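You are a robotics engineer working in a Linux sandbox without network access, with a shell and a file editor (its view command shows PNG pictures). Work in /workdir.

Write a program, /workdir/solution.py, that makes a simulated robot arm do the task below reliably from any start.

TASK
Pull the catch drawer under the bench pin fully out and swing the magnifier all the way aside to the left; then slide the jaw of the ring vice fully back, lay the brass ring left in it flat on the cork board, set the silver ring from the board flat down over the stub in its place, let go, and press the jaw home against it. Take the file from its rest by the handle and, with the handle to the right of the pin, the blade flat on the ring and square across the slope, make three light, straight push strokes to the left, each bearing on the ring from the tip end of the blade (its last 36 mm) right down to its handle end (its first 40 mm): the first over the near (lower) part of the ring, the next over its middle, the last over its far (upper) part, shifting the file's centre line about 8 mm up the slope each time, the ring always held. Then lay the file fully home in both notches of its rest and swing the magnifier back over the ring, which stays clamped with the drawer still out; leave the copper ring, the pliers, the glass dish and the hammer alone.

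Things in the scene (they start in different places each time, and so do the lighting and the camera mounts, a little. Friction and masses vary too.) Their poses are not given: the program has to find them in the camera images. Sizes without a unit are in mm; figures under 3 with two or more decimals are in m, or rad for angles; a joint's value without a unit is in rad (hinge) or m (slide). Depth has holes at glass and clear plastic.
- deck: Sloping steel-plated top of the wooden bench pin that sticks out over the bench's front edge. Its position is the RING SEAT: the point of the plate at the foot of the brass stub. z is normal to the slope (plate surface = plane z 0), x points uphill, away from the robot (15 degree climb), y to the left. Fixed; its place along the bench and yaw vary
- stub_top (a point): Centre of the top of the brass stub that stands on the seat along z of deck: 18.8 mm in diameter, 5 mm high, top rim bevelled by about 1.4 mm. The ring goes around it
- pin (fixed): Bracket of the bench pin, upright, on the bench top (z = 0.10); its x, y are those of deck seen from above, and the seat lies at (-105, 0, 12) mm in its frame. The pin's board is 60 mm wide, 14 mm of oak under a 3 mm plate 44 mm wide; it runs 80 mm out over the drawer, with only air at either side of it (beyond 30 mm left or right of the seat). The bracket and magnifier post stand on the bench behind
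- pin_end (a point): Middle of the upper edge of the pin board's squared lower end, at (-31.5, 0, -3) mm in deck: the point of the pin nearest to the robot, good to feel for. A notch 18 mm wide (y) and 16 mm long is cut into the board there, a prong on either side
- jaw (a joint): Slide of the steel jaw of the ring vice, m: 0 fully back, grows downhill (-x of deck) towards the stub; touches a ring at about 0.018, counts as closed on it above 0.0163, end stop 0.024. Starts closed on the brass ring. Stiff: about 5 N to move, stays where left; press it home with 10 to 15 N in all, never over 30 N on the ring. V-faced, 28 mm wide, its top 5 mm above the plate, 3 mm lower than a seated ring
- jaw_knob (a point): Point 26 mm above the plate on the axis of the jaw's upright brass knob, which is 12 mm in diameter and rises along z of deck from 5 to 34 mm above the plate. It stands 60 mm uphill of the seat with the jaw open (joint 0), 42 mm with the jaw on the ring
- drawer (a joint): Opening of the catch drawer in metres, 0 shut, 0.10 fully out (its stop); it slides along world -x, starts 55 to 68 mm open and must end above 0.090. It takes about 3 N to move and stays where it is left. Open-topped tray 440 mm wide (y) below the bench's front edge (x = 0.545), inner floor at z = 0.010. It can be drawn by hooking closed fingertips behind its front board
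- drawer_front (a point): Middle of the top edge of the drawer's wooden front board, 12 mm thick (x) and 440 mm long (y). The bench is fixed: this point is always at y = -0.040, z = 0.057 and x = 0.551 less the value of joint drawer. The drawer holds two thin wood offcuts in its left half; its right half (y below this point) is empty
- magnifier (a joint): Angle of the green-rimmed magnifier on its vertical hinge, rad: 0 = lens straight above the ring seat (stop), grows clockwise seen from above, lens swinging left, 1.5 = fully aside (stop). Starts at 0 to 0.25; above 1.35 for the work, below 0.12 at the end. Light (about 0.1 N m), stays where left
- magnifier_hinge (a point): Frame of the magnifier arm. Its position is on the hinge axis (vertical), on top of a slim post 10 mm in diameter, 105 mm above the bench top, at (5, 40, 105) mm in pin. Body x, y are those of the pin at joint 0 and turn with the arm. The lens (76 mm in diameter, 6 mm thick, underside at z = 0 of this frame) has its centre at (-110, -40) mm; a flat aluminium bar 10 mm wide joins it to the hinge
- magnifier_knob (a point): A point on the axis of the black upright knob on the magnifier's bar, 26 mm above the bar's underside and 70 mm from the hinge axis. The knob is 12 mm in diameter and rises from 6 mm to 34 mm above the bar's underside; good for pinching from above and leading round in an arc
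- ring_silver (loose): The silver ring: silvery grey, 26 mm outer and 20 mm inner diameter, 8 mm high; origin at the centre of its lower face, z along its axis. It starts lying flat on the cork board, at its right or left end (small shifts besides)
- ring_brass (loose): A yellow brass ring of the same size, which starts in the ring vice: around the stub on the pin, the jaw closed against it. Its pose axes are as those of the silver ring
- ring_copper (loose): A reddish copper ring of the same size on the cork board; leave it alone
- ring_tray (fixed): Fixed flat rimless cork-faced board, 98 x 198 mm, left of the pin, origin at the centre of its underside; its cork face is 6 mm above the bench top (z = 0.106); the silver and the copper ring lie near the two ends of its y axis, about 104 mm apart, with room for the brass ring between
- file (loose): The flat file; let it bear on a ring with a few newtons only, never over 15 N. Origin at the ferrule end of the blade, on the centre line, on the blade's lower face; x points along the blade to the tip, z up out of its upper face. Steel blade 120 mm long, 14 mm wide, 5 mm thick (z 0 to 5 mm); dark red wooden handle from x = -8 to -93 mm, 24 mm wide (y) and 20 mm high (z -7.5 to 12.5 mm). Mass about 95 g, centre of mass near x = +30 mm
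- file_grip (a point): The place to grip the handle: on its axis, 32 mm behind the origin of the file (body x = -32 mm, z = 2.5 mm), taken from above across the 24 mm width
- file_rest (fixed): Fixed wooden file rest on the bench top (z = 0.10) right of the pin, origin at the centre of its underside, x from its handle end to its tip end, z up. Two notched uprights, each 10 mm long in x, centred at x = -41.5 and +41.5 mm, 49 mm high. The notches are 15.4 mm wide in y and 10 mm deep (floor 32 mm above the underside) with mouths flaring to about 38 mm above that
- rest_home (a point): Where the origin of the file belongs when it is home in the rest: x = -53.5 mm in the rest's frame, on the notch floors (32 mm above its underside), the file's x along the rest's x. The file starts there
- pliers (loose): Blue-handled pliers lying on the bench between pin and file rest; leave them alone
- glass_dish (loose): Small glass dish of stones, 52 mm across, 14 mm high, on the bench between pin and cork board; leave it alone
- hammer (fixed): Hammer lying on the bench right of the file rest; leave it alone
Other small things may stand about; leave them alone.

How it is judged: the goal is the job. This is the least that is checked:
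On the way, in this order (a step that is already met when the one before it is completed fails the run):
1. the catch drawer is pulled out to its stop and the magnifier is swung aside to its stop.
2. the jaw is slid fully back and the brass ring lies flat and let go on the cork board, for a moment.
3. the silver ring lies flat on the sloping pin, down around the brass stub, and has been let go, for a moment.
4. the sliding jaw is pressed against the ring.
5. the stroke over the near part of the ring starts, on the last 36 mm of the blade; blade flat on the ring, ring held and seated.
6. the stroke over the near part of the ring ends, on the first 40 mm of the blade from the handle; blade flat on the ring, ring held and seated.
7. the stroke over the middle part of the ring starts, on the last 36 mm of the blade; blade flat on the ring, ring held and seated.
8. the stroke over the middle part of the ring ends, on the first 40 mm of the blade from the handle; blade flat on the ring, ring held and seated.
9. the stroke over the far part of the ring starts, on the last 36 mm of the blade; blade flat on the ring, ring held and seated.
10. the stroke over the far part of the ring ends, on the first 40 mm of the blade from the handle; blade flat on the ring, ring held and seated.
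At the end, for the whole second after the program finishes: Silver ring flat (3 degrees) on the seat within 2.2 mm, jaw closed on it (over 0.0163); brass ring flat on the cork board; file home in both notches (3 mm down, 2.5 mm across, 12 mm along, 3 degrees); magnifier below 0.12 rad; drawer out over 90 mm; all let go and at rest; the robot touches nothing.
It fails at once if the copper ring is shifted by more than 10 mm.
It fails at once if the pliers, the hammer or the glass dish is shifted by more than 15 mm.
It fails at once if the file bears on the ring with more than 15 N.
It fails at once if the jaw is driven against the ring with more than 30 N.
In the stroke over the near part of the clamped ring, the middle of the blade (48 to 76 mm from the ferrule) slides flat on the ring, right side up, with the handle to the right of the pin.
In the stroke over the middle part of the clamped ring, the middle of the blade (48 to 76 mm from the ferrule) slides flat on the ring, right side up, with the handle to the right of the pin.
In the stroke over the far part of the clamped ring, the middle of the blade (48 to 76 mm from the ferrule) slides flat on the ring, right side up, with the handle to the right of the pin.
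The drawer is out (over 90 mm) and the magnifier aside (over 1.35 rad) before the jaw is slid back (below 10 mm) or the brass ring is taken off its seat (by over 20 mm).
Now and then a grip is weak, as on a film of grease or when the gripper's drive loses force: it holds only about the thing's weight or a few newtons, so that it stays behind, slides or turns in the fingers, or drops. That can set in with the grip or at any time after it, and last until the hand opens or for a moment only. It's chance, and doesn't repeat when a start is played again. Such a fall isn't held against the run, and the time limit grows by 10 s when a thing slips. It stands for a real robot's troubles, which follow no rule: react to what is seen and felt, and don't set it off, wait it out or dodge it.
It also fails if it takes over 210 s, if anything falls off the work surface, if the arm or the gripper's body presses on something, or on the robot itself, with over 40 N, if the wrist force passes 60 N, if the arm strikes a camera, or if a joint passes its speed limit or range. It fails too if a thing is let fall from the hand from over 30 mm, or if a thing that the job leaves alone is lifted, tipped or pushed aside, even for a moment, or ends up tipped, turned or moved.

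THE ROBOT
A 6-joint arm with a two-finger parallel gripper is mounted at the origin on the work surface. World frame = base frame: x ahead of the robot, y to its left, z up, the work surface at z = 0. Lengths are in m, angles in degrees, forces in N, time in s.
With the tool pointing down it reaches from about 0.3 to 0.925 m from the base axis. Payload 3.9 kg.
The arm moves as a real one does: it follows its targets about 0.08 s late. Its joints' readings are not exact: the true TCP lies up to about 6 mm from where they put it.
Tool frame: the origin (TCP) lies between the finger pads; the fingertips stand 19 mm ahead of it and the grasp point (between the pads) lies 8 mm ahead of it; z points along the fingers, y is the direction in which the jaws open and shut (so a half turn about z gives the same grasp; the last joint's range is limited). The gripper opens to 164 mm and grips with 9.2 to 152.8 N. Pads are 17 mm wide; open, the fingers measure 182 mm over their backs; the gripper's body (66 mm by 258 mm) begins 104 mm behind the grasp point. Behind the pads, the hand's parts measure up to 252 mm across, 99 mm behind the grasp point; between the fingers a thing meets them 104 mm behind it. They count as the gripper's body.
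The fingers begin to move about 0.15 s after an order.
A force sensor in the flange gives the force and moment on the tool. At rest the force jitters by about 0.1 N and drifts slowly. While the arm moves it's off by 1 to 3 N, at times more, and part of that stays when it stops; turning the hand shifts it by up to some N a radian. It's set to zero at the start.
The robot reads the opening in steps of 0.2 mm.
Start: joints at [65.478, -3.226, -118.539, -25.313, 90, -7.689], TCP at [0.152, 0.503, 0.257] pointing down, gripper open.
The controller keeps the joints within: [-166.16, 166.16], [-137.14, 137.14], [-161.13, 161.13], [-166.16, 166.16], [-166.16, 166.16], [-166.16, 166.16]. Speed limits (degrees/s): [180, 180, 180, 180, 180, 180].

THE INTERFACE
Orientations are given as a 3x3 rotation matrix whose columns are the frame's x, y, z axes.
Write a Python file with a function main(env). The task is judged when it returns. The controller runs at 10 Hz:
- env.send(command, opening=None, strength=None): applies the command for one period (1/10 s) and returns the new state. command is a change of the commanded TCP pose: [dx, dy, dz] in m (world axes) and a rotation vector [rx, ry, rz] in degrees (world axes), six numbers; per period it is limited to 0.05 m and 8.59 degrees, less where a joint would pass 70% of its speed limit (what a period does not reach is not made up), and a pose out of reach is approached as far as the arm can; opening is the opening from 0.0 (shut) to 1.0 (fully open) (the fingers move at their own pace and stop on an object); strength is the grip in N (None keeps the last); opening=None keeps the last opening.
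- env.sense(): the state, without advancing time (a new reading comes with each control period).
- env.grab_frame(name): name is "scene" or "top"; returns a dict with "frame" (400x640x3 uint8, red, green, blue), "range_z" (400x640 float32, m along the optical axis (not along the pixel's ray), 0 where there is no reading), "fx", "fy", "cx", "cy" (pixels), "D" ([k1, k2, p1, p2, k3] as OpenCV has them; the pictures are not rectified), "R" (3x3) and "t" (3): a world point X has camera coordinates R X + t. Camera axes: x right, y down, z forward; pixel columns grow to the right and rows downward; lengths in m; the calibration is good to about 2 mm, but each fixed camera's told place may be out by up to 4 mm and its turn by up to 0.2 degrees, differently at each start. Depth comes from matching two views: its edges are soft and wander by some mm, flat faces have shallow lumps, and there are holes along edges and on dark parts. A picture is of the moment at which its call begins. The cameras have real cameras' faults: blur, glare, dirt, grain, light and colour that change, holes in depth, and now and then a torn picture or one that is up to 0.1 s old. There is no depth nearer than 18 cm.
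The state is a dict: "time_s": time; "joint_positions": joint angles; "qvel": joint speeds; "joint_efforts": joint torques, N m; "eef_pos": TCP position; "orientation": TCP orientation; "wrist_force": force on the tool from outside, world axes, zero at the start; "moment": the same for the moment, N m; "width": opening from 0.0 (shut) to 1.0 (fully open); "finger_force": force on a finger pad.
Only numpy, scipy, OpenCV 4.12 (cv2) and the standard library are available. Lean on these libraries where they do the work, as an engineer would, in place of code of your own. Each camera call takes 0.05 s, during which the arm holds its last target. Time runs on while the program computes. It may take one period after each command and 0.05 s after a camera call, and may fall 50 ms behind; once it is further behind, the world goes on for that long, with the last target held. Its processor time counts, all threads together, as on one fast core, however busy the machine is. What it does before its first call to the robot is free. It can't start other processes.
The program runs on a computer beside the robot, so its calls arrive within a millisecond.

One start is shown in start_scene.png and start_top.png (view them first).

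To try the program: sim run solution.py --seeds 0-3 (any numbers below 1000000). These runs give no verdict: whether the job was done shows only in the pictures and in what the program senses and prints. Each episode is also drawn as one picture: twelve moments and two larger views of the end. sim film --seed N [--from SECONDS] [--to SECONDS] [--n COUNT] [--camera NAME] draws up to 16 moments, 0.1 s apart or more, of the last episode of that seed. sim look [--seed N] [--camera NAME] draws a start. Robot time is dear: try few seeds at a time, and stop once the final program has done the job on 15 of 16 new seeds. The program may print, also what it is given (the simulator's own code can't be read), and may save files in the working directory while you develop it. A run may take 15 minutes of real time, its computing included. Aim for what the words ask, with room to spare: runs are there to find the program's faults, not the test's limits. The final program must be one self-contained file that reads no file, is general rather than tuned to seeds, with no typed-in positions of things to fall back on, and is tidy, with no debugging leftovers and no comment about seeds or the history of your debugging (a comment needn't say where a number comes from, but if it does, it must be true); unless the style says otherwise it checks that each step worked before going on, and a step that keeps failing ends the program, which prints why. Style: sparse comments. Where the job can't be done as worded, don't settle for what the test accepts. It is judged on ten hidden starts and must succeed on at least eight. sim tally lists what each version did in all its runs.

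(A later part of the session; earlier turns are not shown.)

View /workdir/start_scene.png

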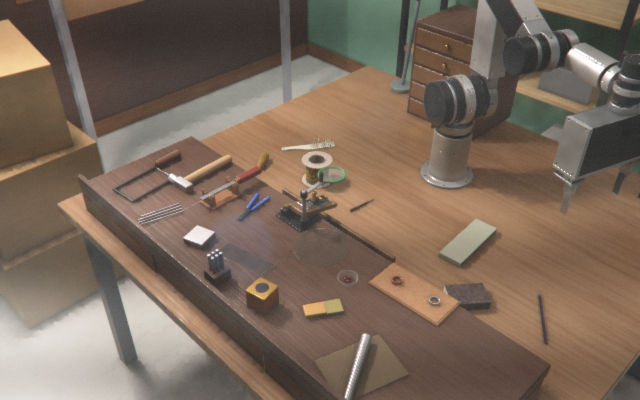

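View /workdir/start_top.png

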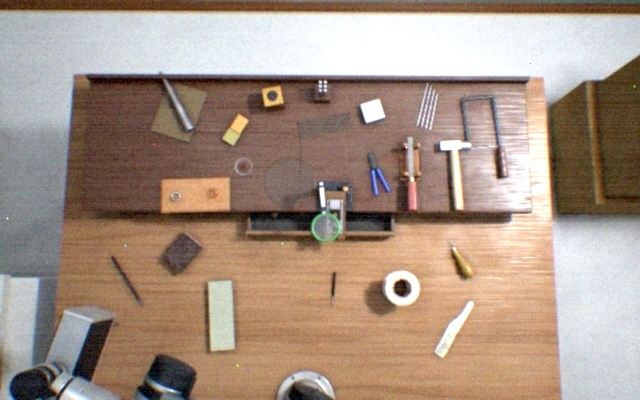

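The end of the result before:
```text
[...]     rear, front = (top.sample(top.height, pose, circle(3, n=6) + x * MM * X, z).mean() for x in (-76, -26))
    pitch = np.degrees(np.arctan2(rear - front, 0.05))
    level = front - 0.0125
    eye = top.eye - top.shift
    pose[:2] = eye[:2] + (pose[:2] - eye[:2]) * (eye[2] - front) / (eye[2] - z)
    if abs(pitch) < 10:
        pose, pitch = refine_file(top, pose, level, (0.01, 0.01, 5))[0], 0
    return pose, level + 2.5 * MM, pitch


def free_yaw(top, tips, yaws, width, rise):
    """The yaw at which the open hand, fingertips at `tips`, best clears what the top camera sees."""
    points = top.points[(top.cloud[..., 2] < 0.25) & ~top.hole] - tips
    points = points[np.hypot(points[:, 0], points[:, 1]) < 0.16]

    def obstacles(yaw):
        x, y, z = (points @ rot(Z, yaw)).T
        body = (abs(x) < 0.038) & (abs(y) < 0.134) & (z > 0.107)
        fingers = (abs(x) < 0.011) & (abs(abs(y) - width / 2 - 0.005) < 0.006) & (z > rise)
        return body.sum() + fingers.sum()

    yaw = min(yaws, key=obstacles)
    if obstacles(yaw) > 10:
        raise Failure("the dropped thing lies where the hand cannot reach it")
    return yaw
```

```bash
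cd /workdir; sim run solution.py --seeds 300-303
```

```text
seed 300: ran (132.95 s)
  peaks (forces smoothed over 0.04 s; joint_speed as a share of its limit): {'wrist_N': 16.59, 'joint_speed': 0.53}
  printed:
      0.0 s  open drawer
      8.9 s  magnifier aside
     22.6 s  open vice
     43.8 s  survey
     43.8 s  move brass
     53.1 s  move silver
     61.6 s  weak grip on the ring, taking it again
     75.2 s  fingers stop 7.9 mm above the seat
     75.2 s  close vice
     80.8 s  jaw pressed home with 11.0 N after 19.5 mm
     80.8 s  file ring
    100.3 s  stroke -8 mm up the slope, 3.3 to 5.5 N
    108.2 s  stroke +0 mm up the slope, 3.0 to 5.4 N
    116.3 s  stroke +8 mm up the slope, 3.4 to 5.7 N
    122.7 s  file home, +0.7 mm along its rest
    122.7 s  magnifier back
    131.7 s  done
seed 301: ran (133.55 s)
  peaks (forces smoothed over 0.04 s; joint_speed as a share of its limit): {'wrist_N': 22.08, 'joint_speed': 0.54}
  printed:
      0.0 s  open drawer
      8.9 s  magnifier aside
     22.5 s  open vice
     44.7 s  survey
     44.7 s  move brass
     54.3 s  move silver
     75.2 s  fingers stop 7.9 mm above the seat
     75.2 s  close vice
     80.8 s  jaw pressed home with 11.0 N after 19.4 mm
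     80.8 s  file ring
    101.2 s  stroke -8 mm up the slope, 2.4 to 5.1 N
    109.1 s  stroke +0 mm up the slope, 3.2 to 5.4 N
    116.9 s  stroke +8 mm up the slope, 3.0 to 5.6 N
    123.7 s  file home, +0.7 mm along its rest
    123.7 s  magnifier back
    132.2 s  done
seed 302: ran (131.15 s)
  peaks (forces smoothed over 0.04 s; joint_speed as a share of its limit): {'wrist_N': 21.95, 'joint_speed': 0.54}
  printed:
      0.0 s  open drawer
      8.9 s  magnifier aside
     21.7 s  open vice
     43.4 s  survey
     43.4 s  move brass
     52.5 s  move silver
     72.8 s  fingers stop 8.1 mm above the seat
     72.8 s  close vice
     78.2 s  jaw pressed home with 10.5 N after 19.4 mm
     78.2 s  file ring
     98.6 s  stroke -8 mm up the slope, 3.1 to 5.4 N
    106.6 s  stroke +0 mm up the slope, 3.5 to 5.5 N
    114.5 s  stroke +8 mm up the slope, 3.0 to 5.9 N
    121.0 s  file home, +0.8 mm along its rest
    121.0 s  magnifier back
    129.8 s  done
seed 303: ran (131.95 s)
  peaks (forces smoothed over 0.04 s; joint_speed as a share of its limit): {'wrist_N': 22.67, 'joint_speed': 0.54}
  printed:
      0.0 s  open drawer
      8.9 s  magnifier aside
     22.4 s  open vice
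     44.0 s  survey
     44.0 s  move brass
     53.2 s  move silver
     73.7 s  fingers stop 7.8 mm above the seat
     73.7 s  close vice
     79.2 s  jaw pressed home with 11.6 N after 19.5 mm
     79.2 s  file ring
     99.5 s  stroke -8 mm up the slope, 2.5 to 5.8 N
    107.3 s  stroke +0 mm up the slope, 3.0 to 5.3 N
    115.3 s  stroke +8 mm up the slope, 3.3 to 5.6 N
    121.8 s  file home, +0.3 mm along its rest
    121.8 s  magnifier back
    130.7 s  done
seed 300 drawn, picture: /workdir/pics/film_61_300.png
seed 301 drawn, picture: /workdir/pics/film_61_301.png
seed 302 drawn, picture: /workdir/pics/film_61_302.png
seed 303 drawn, picture: /workdir/pics/film_61_303.png
4 run
```

View /workdir/pics/film_61_300.png

```bash
cd /workdir; python3 -c "
import cv2;print(cv2.imread('pics/film_61_300.png').shape)"; sim run solution.py --seeds 304-309
```

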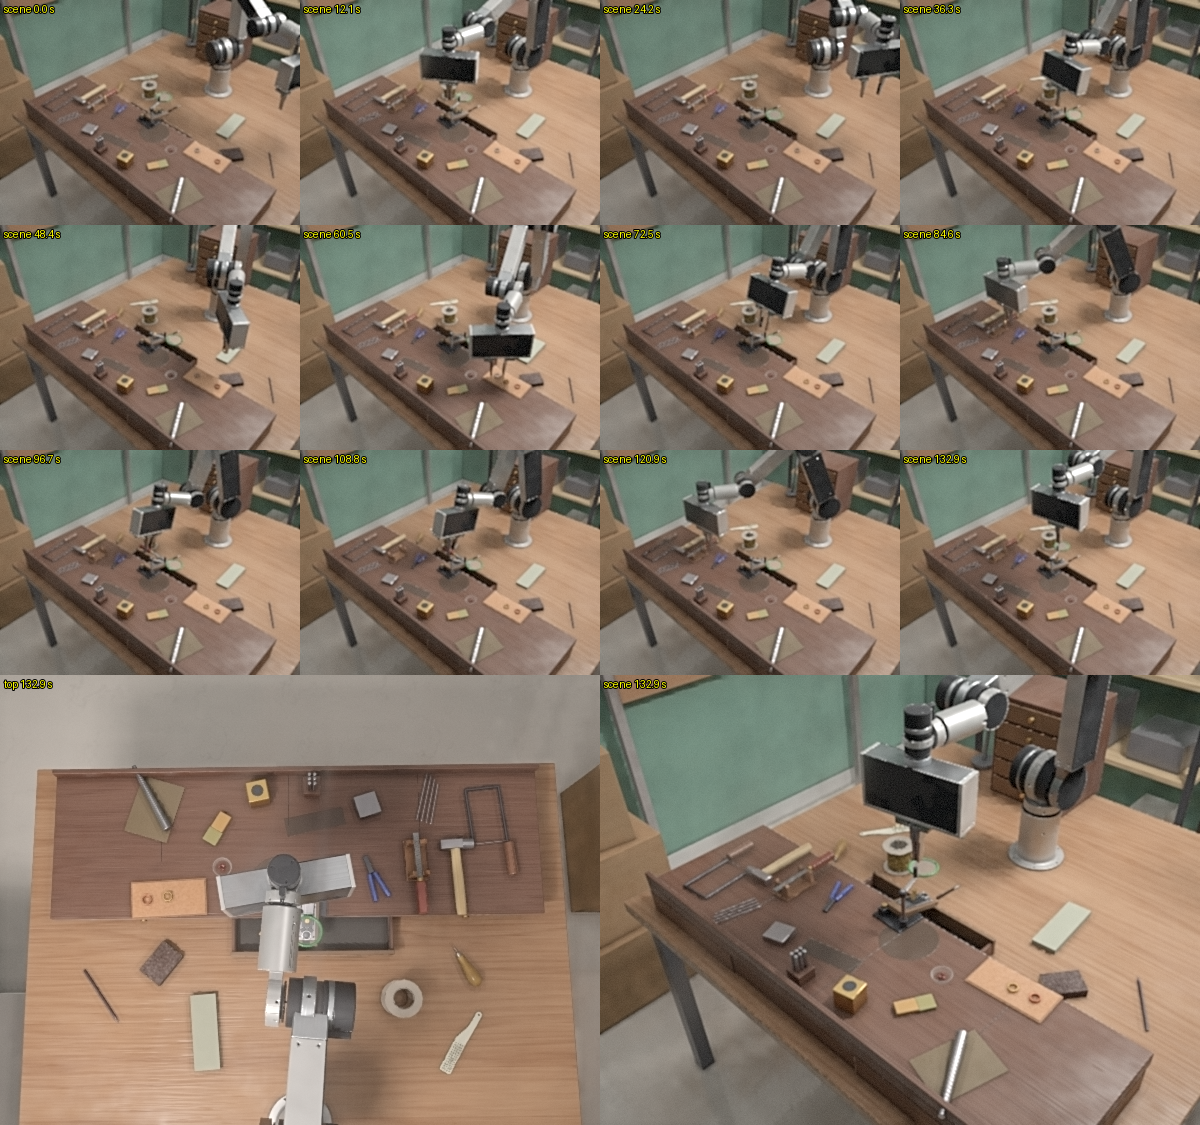

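```text
(1125, 1200, 3)
seed 304: ran (132.75 s)
  peaks (forces smoothed over 0.04 s; joint_speed as a share of its limit): {'wrist_N': 16.56, 'joint_speed': 0.53}
  printed:
      0.0 s  open drawer
      8.9 s  magnifier aside
     21.3 s  open vice
     44.9 s  survey
     44.9 s  move brass
     53.9 s  move silver
     74.0 s  fingers stop 7.8 mm above the seat
     74.0 s  close vice
     79.7 s  jaw pressed home with 10.9 N after 19.5 mm
     79.7 s  file ring
    100.3 s  stroke -8 mm up the slope, 2.7 to 5.3 N
    108.1 s  stroke +0 mm up the slope, 2.6 to 5.7 N
    116.0 s  stroke +8 mm up the slope, 3.5 to 5.7 N
    122.8 s  file home, +0.0 mm along its rest
    122.8 s  magnifier back
    131.4 s  done
seed 305: ran (130.25 s)
  peaks (forces smoothed over 0.04 s; joint_speed as a share of its limit): {'wrist_N': 14.73, 'joint_speed': 0.55}
  printed:
      0.0 s  open drawer
      8.9 s  magnifier aside
     21.5 s  open vice
     42.4 s  survey
     42.4 s  move brass
     51.5 s  move silver
     71.8 s  fingers stop 7.8 mm above the seat
     71.8 s  close vice
     77.5 s  jaw pressed home with 11.5 N after 19.5 mm
     77.5 s  file ring
     97.7 s  stroke -8 mm up the slope, 2.6 to 5.4 N
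    105.7 s  stroke +0 mm up the slope, 3.6 to 5.7 N
    113.6 s  stroke +8 mm up the slope, 2.7 to 5.5 N
    120.2 s  file home, +0.0 mm along its rest
    120.2 s  magnifier back
    128.9 s  done
seed 306: ran (131.45 s)
  peaks (forces smoothed over 0.04 s; joint_speed as a share of its limit): {'wrist_N': 16.94, 'joint_speed': 0.55}
  printed:
      0.0 s  open drawer
      8.9 s  magnifier aside
     21.5 s  open vice
     42.7 s  survey
     42.7 s  move brass
     52.3 s  move silver
     73.2 s  fingers stop 7.8 mm above the seat
     73.2 s  close vice
     78.8 s  jaw pressed home with 10.9 N after 19.4 mm
     78.8 s  file ring
     99.3 s  stroke -8 mm up the slope, 2.7 to 5.7 N
    106.9 s  stroke +0 mm up the slope, 2.6 to 5.3 N
    114.8 s  stroke +8 mm up the slope, 2.6 to 5.7 N
    121.6 s  file home, +0.9 mm along its rest
    121.6 s  magnifier back
    130.2 s  done
seed 307: ran (129.95 s)
  peaks (forces smoothed over 0.04 s; joint_speed as a share of its limit): {'wrist_N': 16.24, 'joint_speed': 0.55}
  printed:
      0.0 s  open drawer
      8.9 s  magnifier aside
     20.7 s  open vice
     41.8 s  survey
     41.8 s  move brass
     50.9 s  move silver
     71.2 s  fingers stop 7.9 mm above the seat
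     71.2 s  close vice
     76.7 s  jaw pressed home with 10.5 N after 19.4 mm
     76.7 s  file ring
     97.6 s  stroke -8 mm up the slope, 3.3 to 5.7 N
    105.4 s  stroke +0 mm up the slope, 2.8 to 5.4 N
    113.2 s  stroke +8 mm up the slope, 2.9 to 5.3 N
    120.0 s  file home, +1.2 mm along its rest
    120.0 s  magnifier back
    128.7 s  done
seed 308: ran (140.7 s)
  peaks (forces smoothed over 0.04 s; joint_speed as a share of its limit): {'wrist_N': 18.63, 'joint_speed': 0.53}
  printed:
      0.0 s  open drawer
      8.9 s  magnifier aside
     22.1 s  open vice
     43.1 s  survey
     43.1 s  move brass
     52.2 s  move silver
     72.5 s  fingers stop 7.8 mm above the seat
     72.5 s  close vice
     78.0 s  jaw pressed home with 11.0 N after 19.4 mm
     78.0 s  file ring
     83.0 s  the grip weakened; trying again
    108.3 s  stroke -8 mm up the slope, 2.8 to 5.8 N
    116.2 s  stroke +0 mm up the slope, 2.7 to 5.2 N
    124.0 s  stroke +8 mm up the slope, 3.1 to 5.9 N
    130.7 s  file home, +0.8 mm along its rest
    130.7 s  magnifier back
    139.4 s  done
seed 309: ran (131.25 s)
  peaks (forces smoothed over 0.04 s; joint_speed as a share of its limit): {'wrist_N': 23.32, 'joint_speed': 0.54}
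  printed:
      0.0 s  open drawer
      8.9 s  magnifier aside
     21.1 s  open vice
     42.6 s  survey
     42.6 s  move brass
     52.2 s  move silver
     73.0 s  fingers stop 7.8 mm above the seat
     73.0 s  close vice
     78.3 s  jaw pressed home with 10.5 N after 19.2 mm
     78.3 s  file ring
     98.8 s  stroke -8 mm up the slope, 3.3 to 5.8 N
    106.7 s  stroke +0 mm up the slope, 3.0 to 5.9 N
    114.6 s  stroke +8 mm up the slope, 3.1 to 5.6 N
    121.3 s  file home, -0.7 mm along its rest
    121.3 s  magnifier back
    129.9 s  done
seed 304 drawn, picture: /workdir/pics/film_67_304.png
seed 305 drawn, picture: /workdir/pics/film_67_305.png
seed 306 drawn, picture: /workdir/pics/film_67_306.png
seed 307 drawn, picture: /workdir/pics/film_67_307.png
seed 308 drawn, picture: /workdir/pics/film_67_308.png
seed 309 drawn, picture: /workdir/pics/film_67_309.png
6 run
```

```bash
cd /workdir; sim run solution.py --seeds 310-315; sim tally | tail -4
```

```text
seed 310: ran (130.65 s)
  peaks (forces smoothed over 0.04 s; joint_speed as a share of its limit): {'wrist_N': 20.39, 'joint_speed': 0.55}
  printed:
      0.0 s  open drawer
      8.9 s  magnifier aside
     21.2 s  open vice
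     42.1 s  survey
     42.1 s  move brass
     51.0 s  move silver
     71.0 s  fingers stop 8.1 mm above the seat
     71.0 s  close vice
     76.5 s  jaw pressed home with 11.3 N after 19.4 mm
     76.5 s  file ring
     97.0 s  stroke -8 mm up the slope, 3.2 to 6.2 N
    105.4 s  stroke +0 mm up the slope, 3.3 to 6.1 N
    113.9 s  stroke +8 mm up the slope, 3.3 to 6.2 N
    120.5 s  file home, +0.0 mm along its rest
    120.5 s  magnifier back
    129.3 s  done
seed 311: ran (130.45 s)
  peaks (forces smoothed over 0.04 s; joint_speed as a share of its limit): {'wrist_N': 22.04, 'joint_speed': 0.54}
  printed:
      0.0 s  open drawer
      8.9 s  magnifier aside
     21.3 s  open vice
     42.9 s  survey
     42.9 s  move brass
     52.2 s  move silver
     72.5 s  fingers stop 7.8 mm above the seat
     72.5 s  close vice
     78.0 s  jaw pressed home with 10.8 N after 19.4 mm
     78.0 s  file ring
     98.0 s  stroke -8 mm up the slope, 2.9 to 5.4 N
    105.8 s  stroke +0 mm up the slope, 2.6 to 5.7 N
    113.7 s  stroke +8 mm up the slope, 3.4 to 5.8 N
    120.5 s  file home, +0.0 mm along its rest
    120.5 s  magnifier back
    129.2 s  done
seed 312: ran (133.95 s)
  peaks (forces smoothed over 0.04 s; joint_speed as a share of its limit): {'wrist_N': 22.67, 'joint_speed': 0.56}
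  printed:
      0.0 s  open drawer
      8.9 s  magnifier aside
     24.2 s  open vice
     46.6 s  survey
     46.6 s  move brass
     55.8 s  move silver
     76.2 s  fingers stop 8.1 mm above the seat
     76.2 s  close vice
     81.8 s  jaw pressed home with 10.9 N after 19.4 mm
     81.8 s  file ring
    101.4 s  stroke -8 mm up the slope, 3.3 to 5.5 N
    109.3 s  stroke +0 mm up the slope, 3.0 to 5.9 N
    117.3 s  stroke +8 mm up the slope, 3.2 to 5.5 N
    123.8 s  file home, -0.8 mm along its rest
    123.8 s  magnifier back
    132.7 s  done
seed 313: ran (161.85 s)
  peaks (forces smoothed over 0.04 s; joint_speed as a share of its limit): {'wrist_N': 17.73, 'joint_speed': 0.55}
  printed:
      0.0 s  open drawer
      8.9 s  magnifier aside
     21.2 s  open vice
     42.3 s  survey
     42.3 s  move brass
     51.4 s  move silver
     71.5 s  the grip weakened, so the ring went back on the cork; trying again
     93.2 s  fingers stop 7.8 mm above the seat
     93.2 s  close vice
     98.7 s  jaw pressed home with 11.3 N after 19.3 mm
     98.7 s  file ring
    103.0 s  the grip weakened; trying again
    129.2 s  stroke -8 mm up the slope, 2.7 to 5.4 N
    137.1 s  stroke +0 mm up the slope, 2.7 to 6.0 N
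    145.2 s  stroke +8 mm up the slope, 3.5 to 6.1 N
    151.6 s  file home, +0.4 mm along its rest
    151.6 s  magnifier back
    160.6 s  done
seed 314: ran (131.45 s)
  peaks (forces smoothed over 0.04 s; joint_speed as a share of its limit): {'wrist_N': 20.15, 'joint_speed': 0.54}
  printed:
      0.0 s  open drawer
      8.9 s  magnifier aside
     22.6 s  open vice
     44.3 s  survey
     44.3 s  move brass
     53.4 s  move silver
     73.7 s  fingers stop 7.8 mm above the seat
     73.7 s  close vice
     79.2 s  jaw pressed home with 11.3 N after 19.5 mm
     79.2 s  file ring
     98.9 s  stroke -8 mm up the slope, 3.0 to 5.5 N
    106.8 s  stroke +0 mm up the slope, 3.1 to 5.2 N
    114.7 s  stroke +8 mm up the slope, 3.2 to 5.8 N
    121.3 s  file home, +1.4 mm along its rest
    121.3 s  magnifier back
    130.2 s  done
seed 315: ran (141.7 s)
  peaks (forces smoothed over 0.04 s; joint_speed as a share of its limit): {'wrist_N': 21.59, 'joint_speed': 0.54}
  printed:
      0.0 s  open drawer
      8.9 s  magnifier aside
     22.6 s  open vice
     44.6 s  survey
     44.6 s  move brass
     53.7 s  move silver
     74.0 s  fingers stop 7.8 mm above the seat
     74.0 s  close vice
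     79.5 s  jaw pressed home with 10.9 N after 19.4 mm
     79.5 s  file ring
     83.8 s  the grip weakened; trying again
    109.2 s  stroke -8 mm up the slope, 2.6 to 5.6 N
    117.2 s  stroke +0 mm up the slope, 3.3 to 5.2 N
    125.0 s  stroke +8 mm up the slope, 3.0 to 5.6 N
    131.4 s  file home, +0.1 mm along its rest
    131.4 s  magnifier back
    140.4 s  done
seed 310 drawn, picture: /workdir/pics/film_73_310.png
seed 311 drawn, picture: /workdir/pics/film_73_311.png
seed 312 drawn, picture: /workdir/pics/film_73_312.png
seed 313 drawn, picture: /workdir/pics/film_73_313.png
seed 314 drawn, picture: /workdir/pics/film_73_314.png
seed 315 drawn, picture: /workdir/pics/film_73_315.png
6 run
version 20, dev/logged.py: 1 runs, on seeds 203; peak wrist force 19 N, highest fall 0 mm, largest shift of a thing to be left alone 0 mm
version 21, dev/logged.py: 2 runs, on seeds 11,203; peak wrist force 23 N, highest fall 20 mm, largest shift of a thing to be left alone 0 mm
version 22, dev/logged.py: 1 runs, on seeds 203; peak wrist force 19 N, highest fall 1 mm, largest shift of a thing to be left alone 0 mm
version 23, solution.py as it stands: 16 runs, on seeds 300-315; peak wrist force 23 N, highest fall 0 mm, largest shift of a thing to be left alone 0 mm
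```

```bash
cd /workdir; python3 -c "
import cv2,glob,numpy as np
fs=sorted([f for f in glob.glob('pics/film_*_3[01][0-9].png')],key=lambda f:f[-7:])
print(len(fs))
T=[]
for f in fs:
    im=cv2.imread(f);c=cv2.resize(im[810:980,70:510],None,fx=1.8,fy=1.8,interpolation=cv2.INTER_CUBIC);cv2.putText(c,f[-7:-4],(5,22),0,.7,(0,255,255),2);T.append(c)
for k in (0,1): cv2.imwrite('dev/end%d.png'%k,np.vstack([np.hstack(T[8*k+i:8*k+i+2]) for i in range(0,8,2)]))
"; sim film --seed 313 --from 122 --to 146 --n 12 --camera top
```

View /workdir/dev/end0.png

View /workdir/dev/end1.png

```text
16
picture: /workdir/pics/part_6_313.png
```

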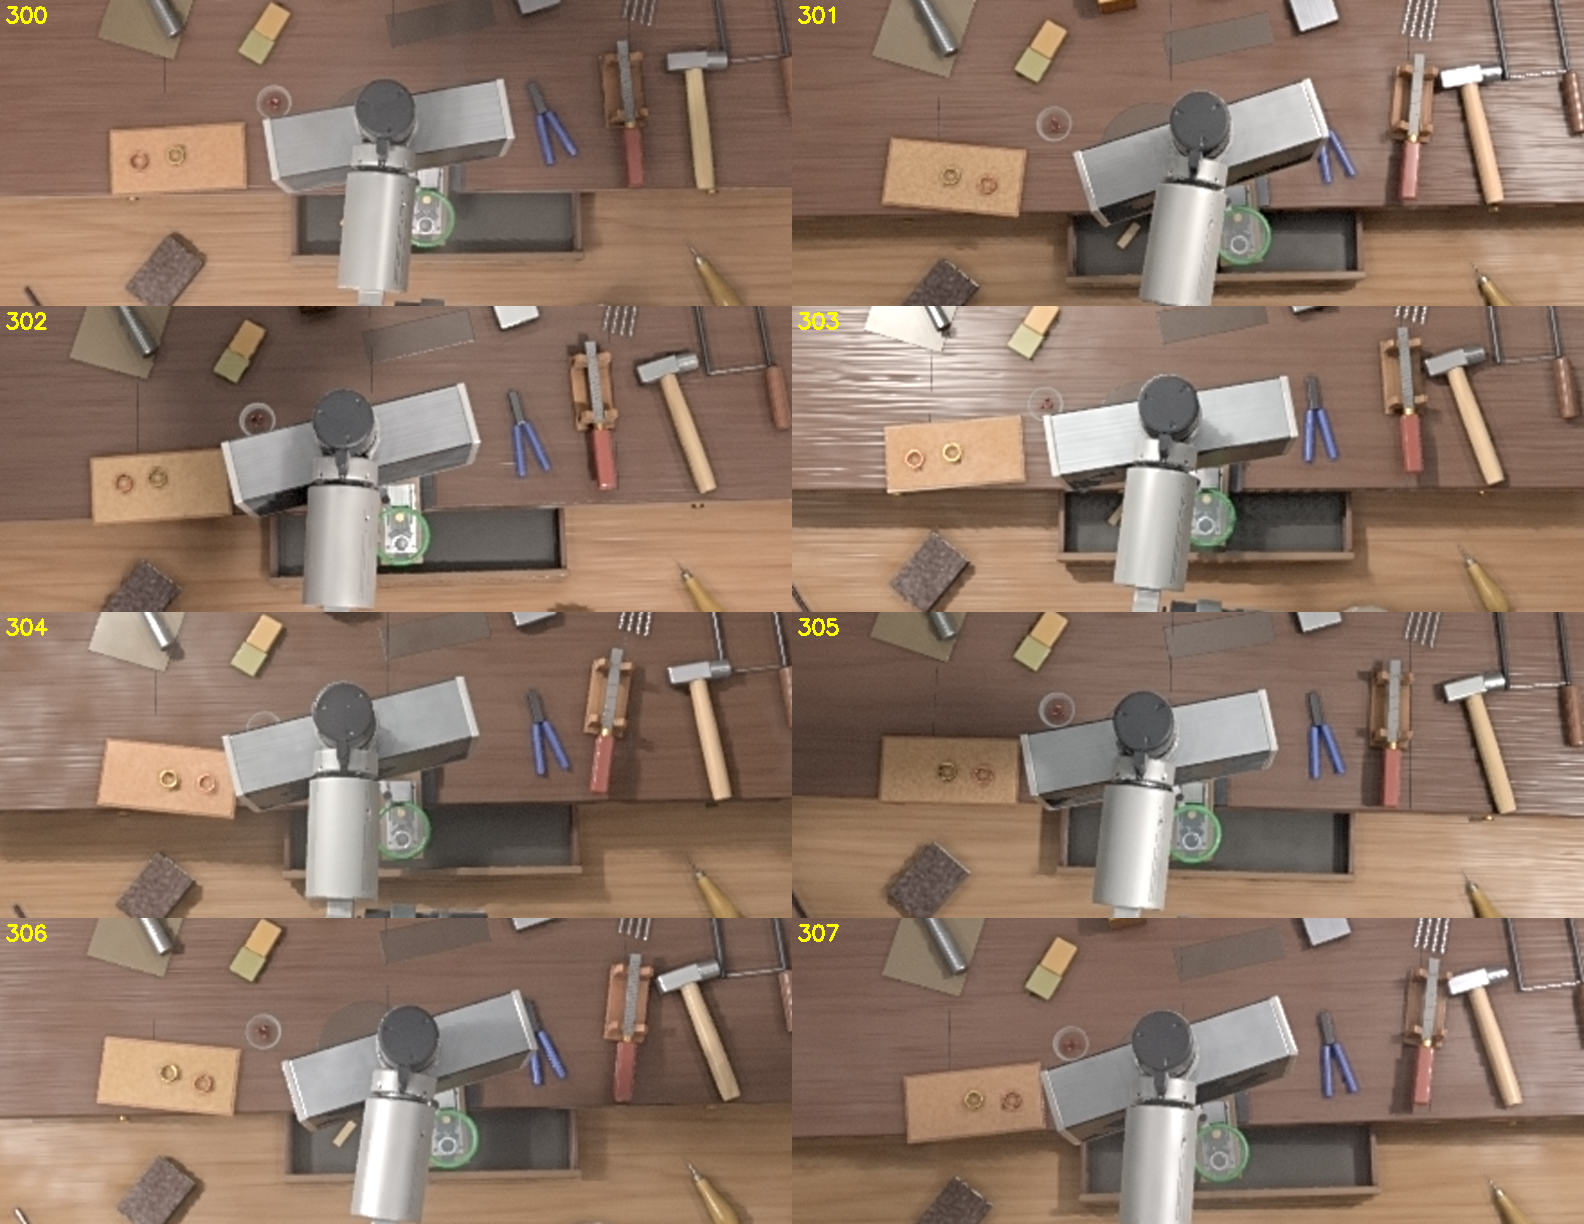

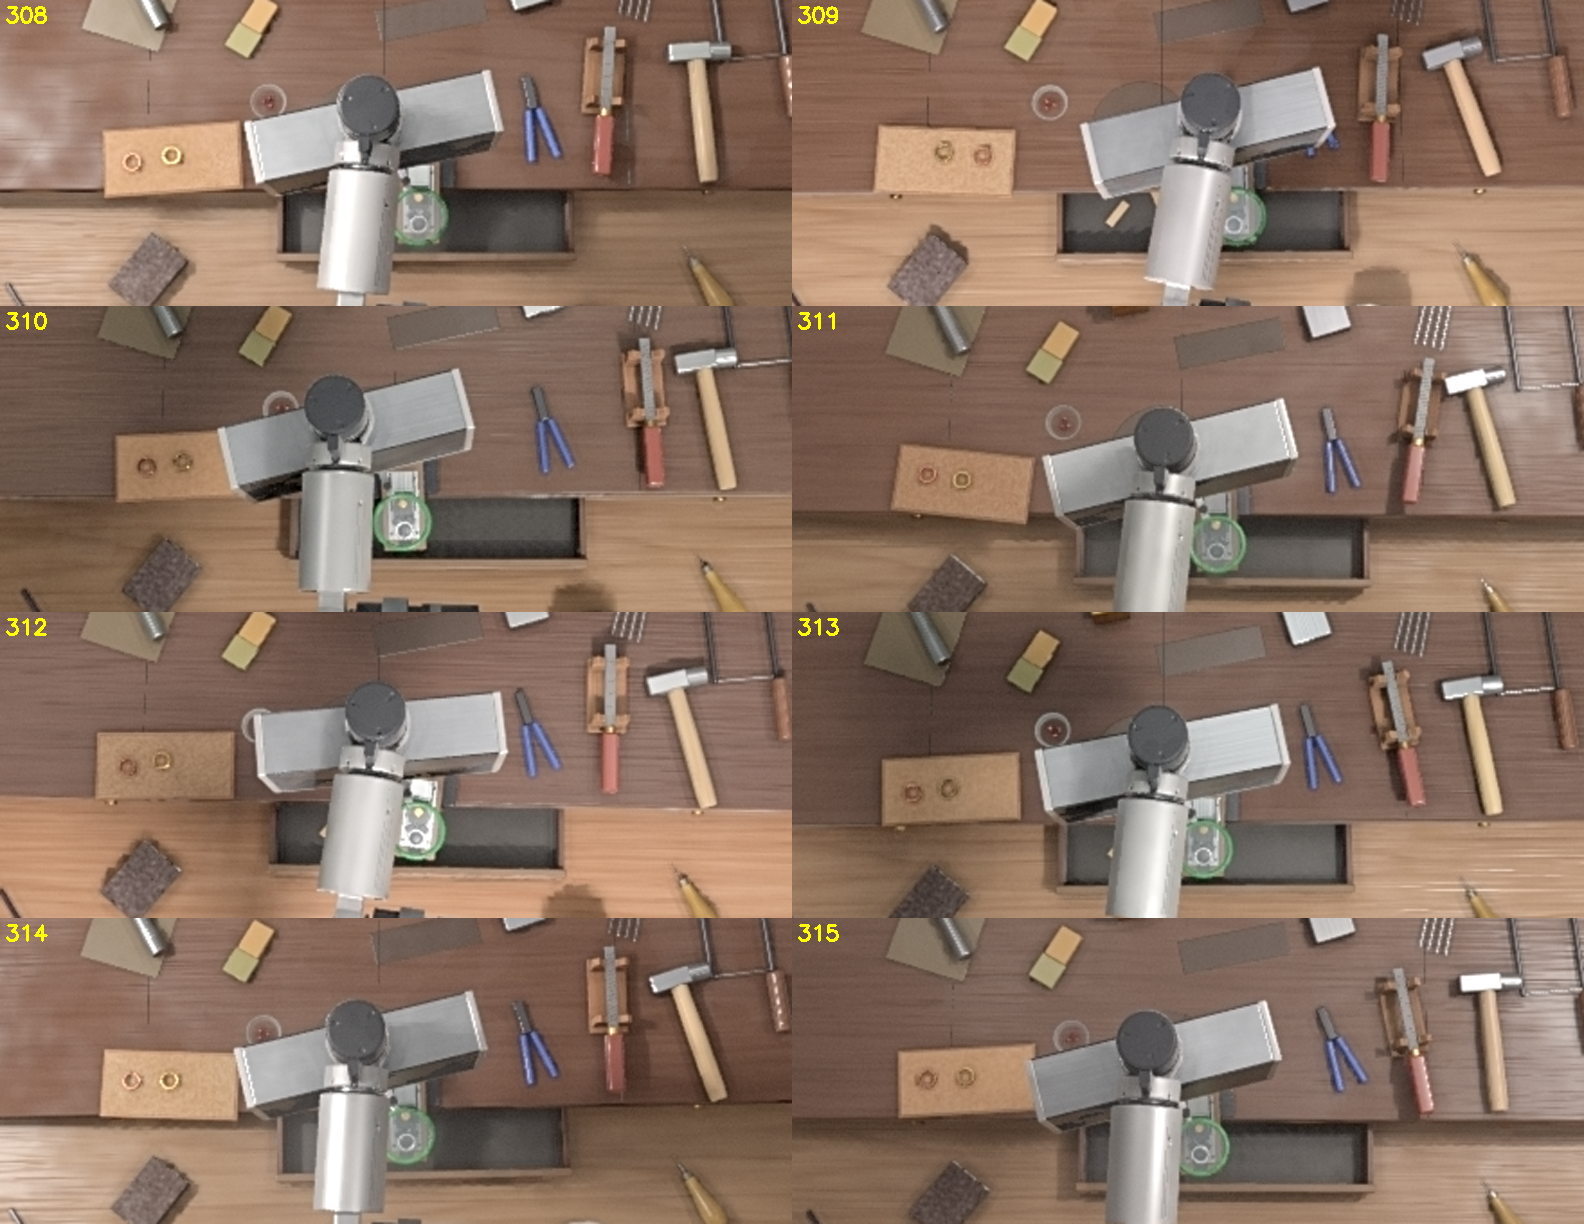

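View /workdir/pics/part_6_313.png

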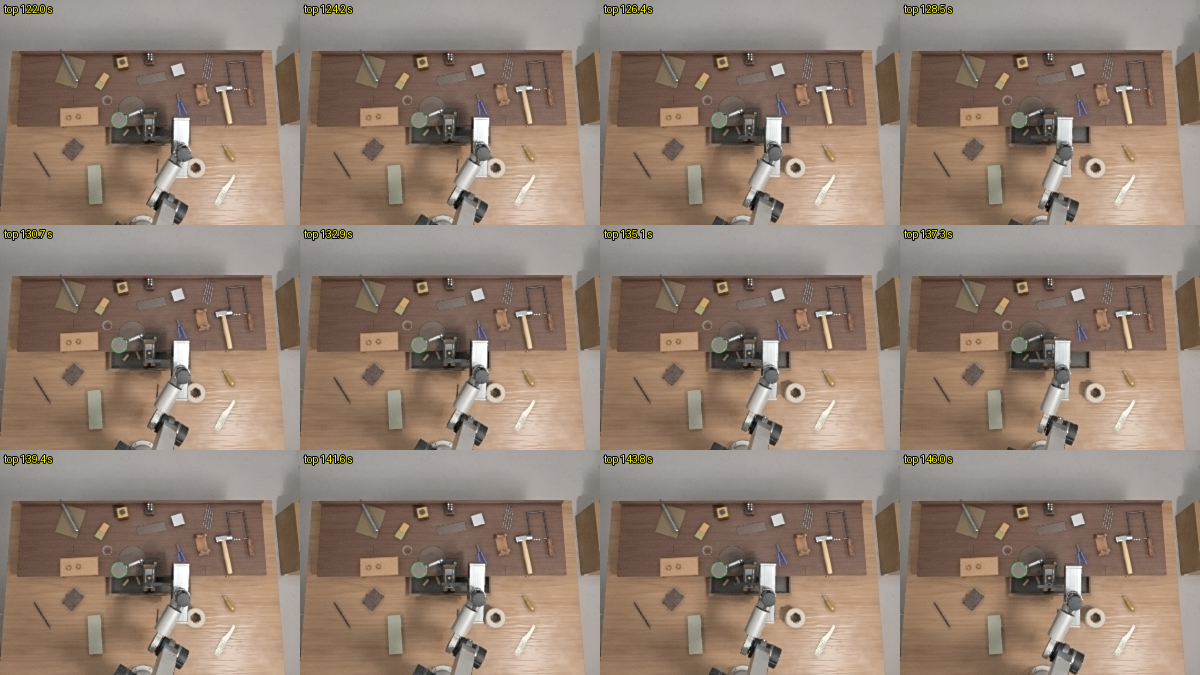

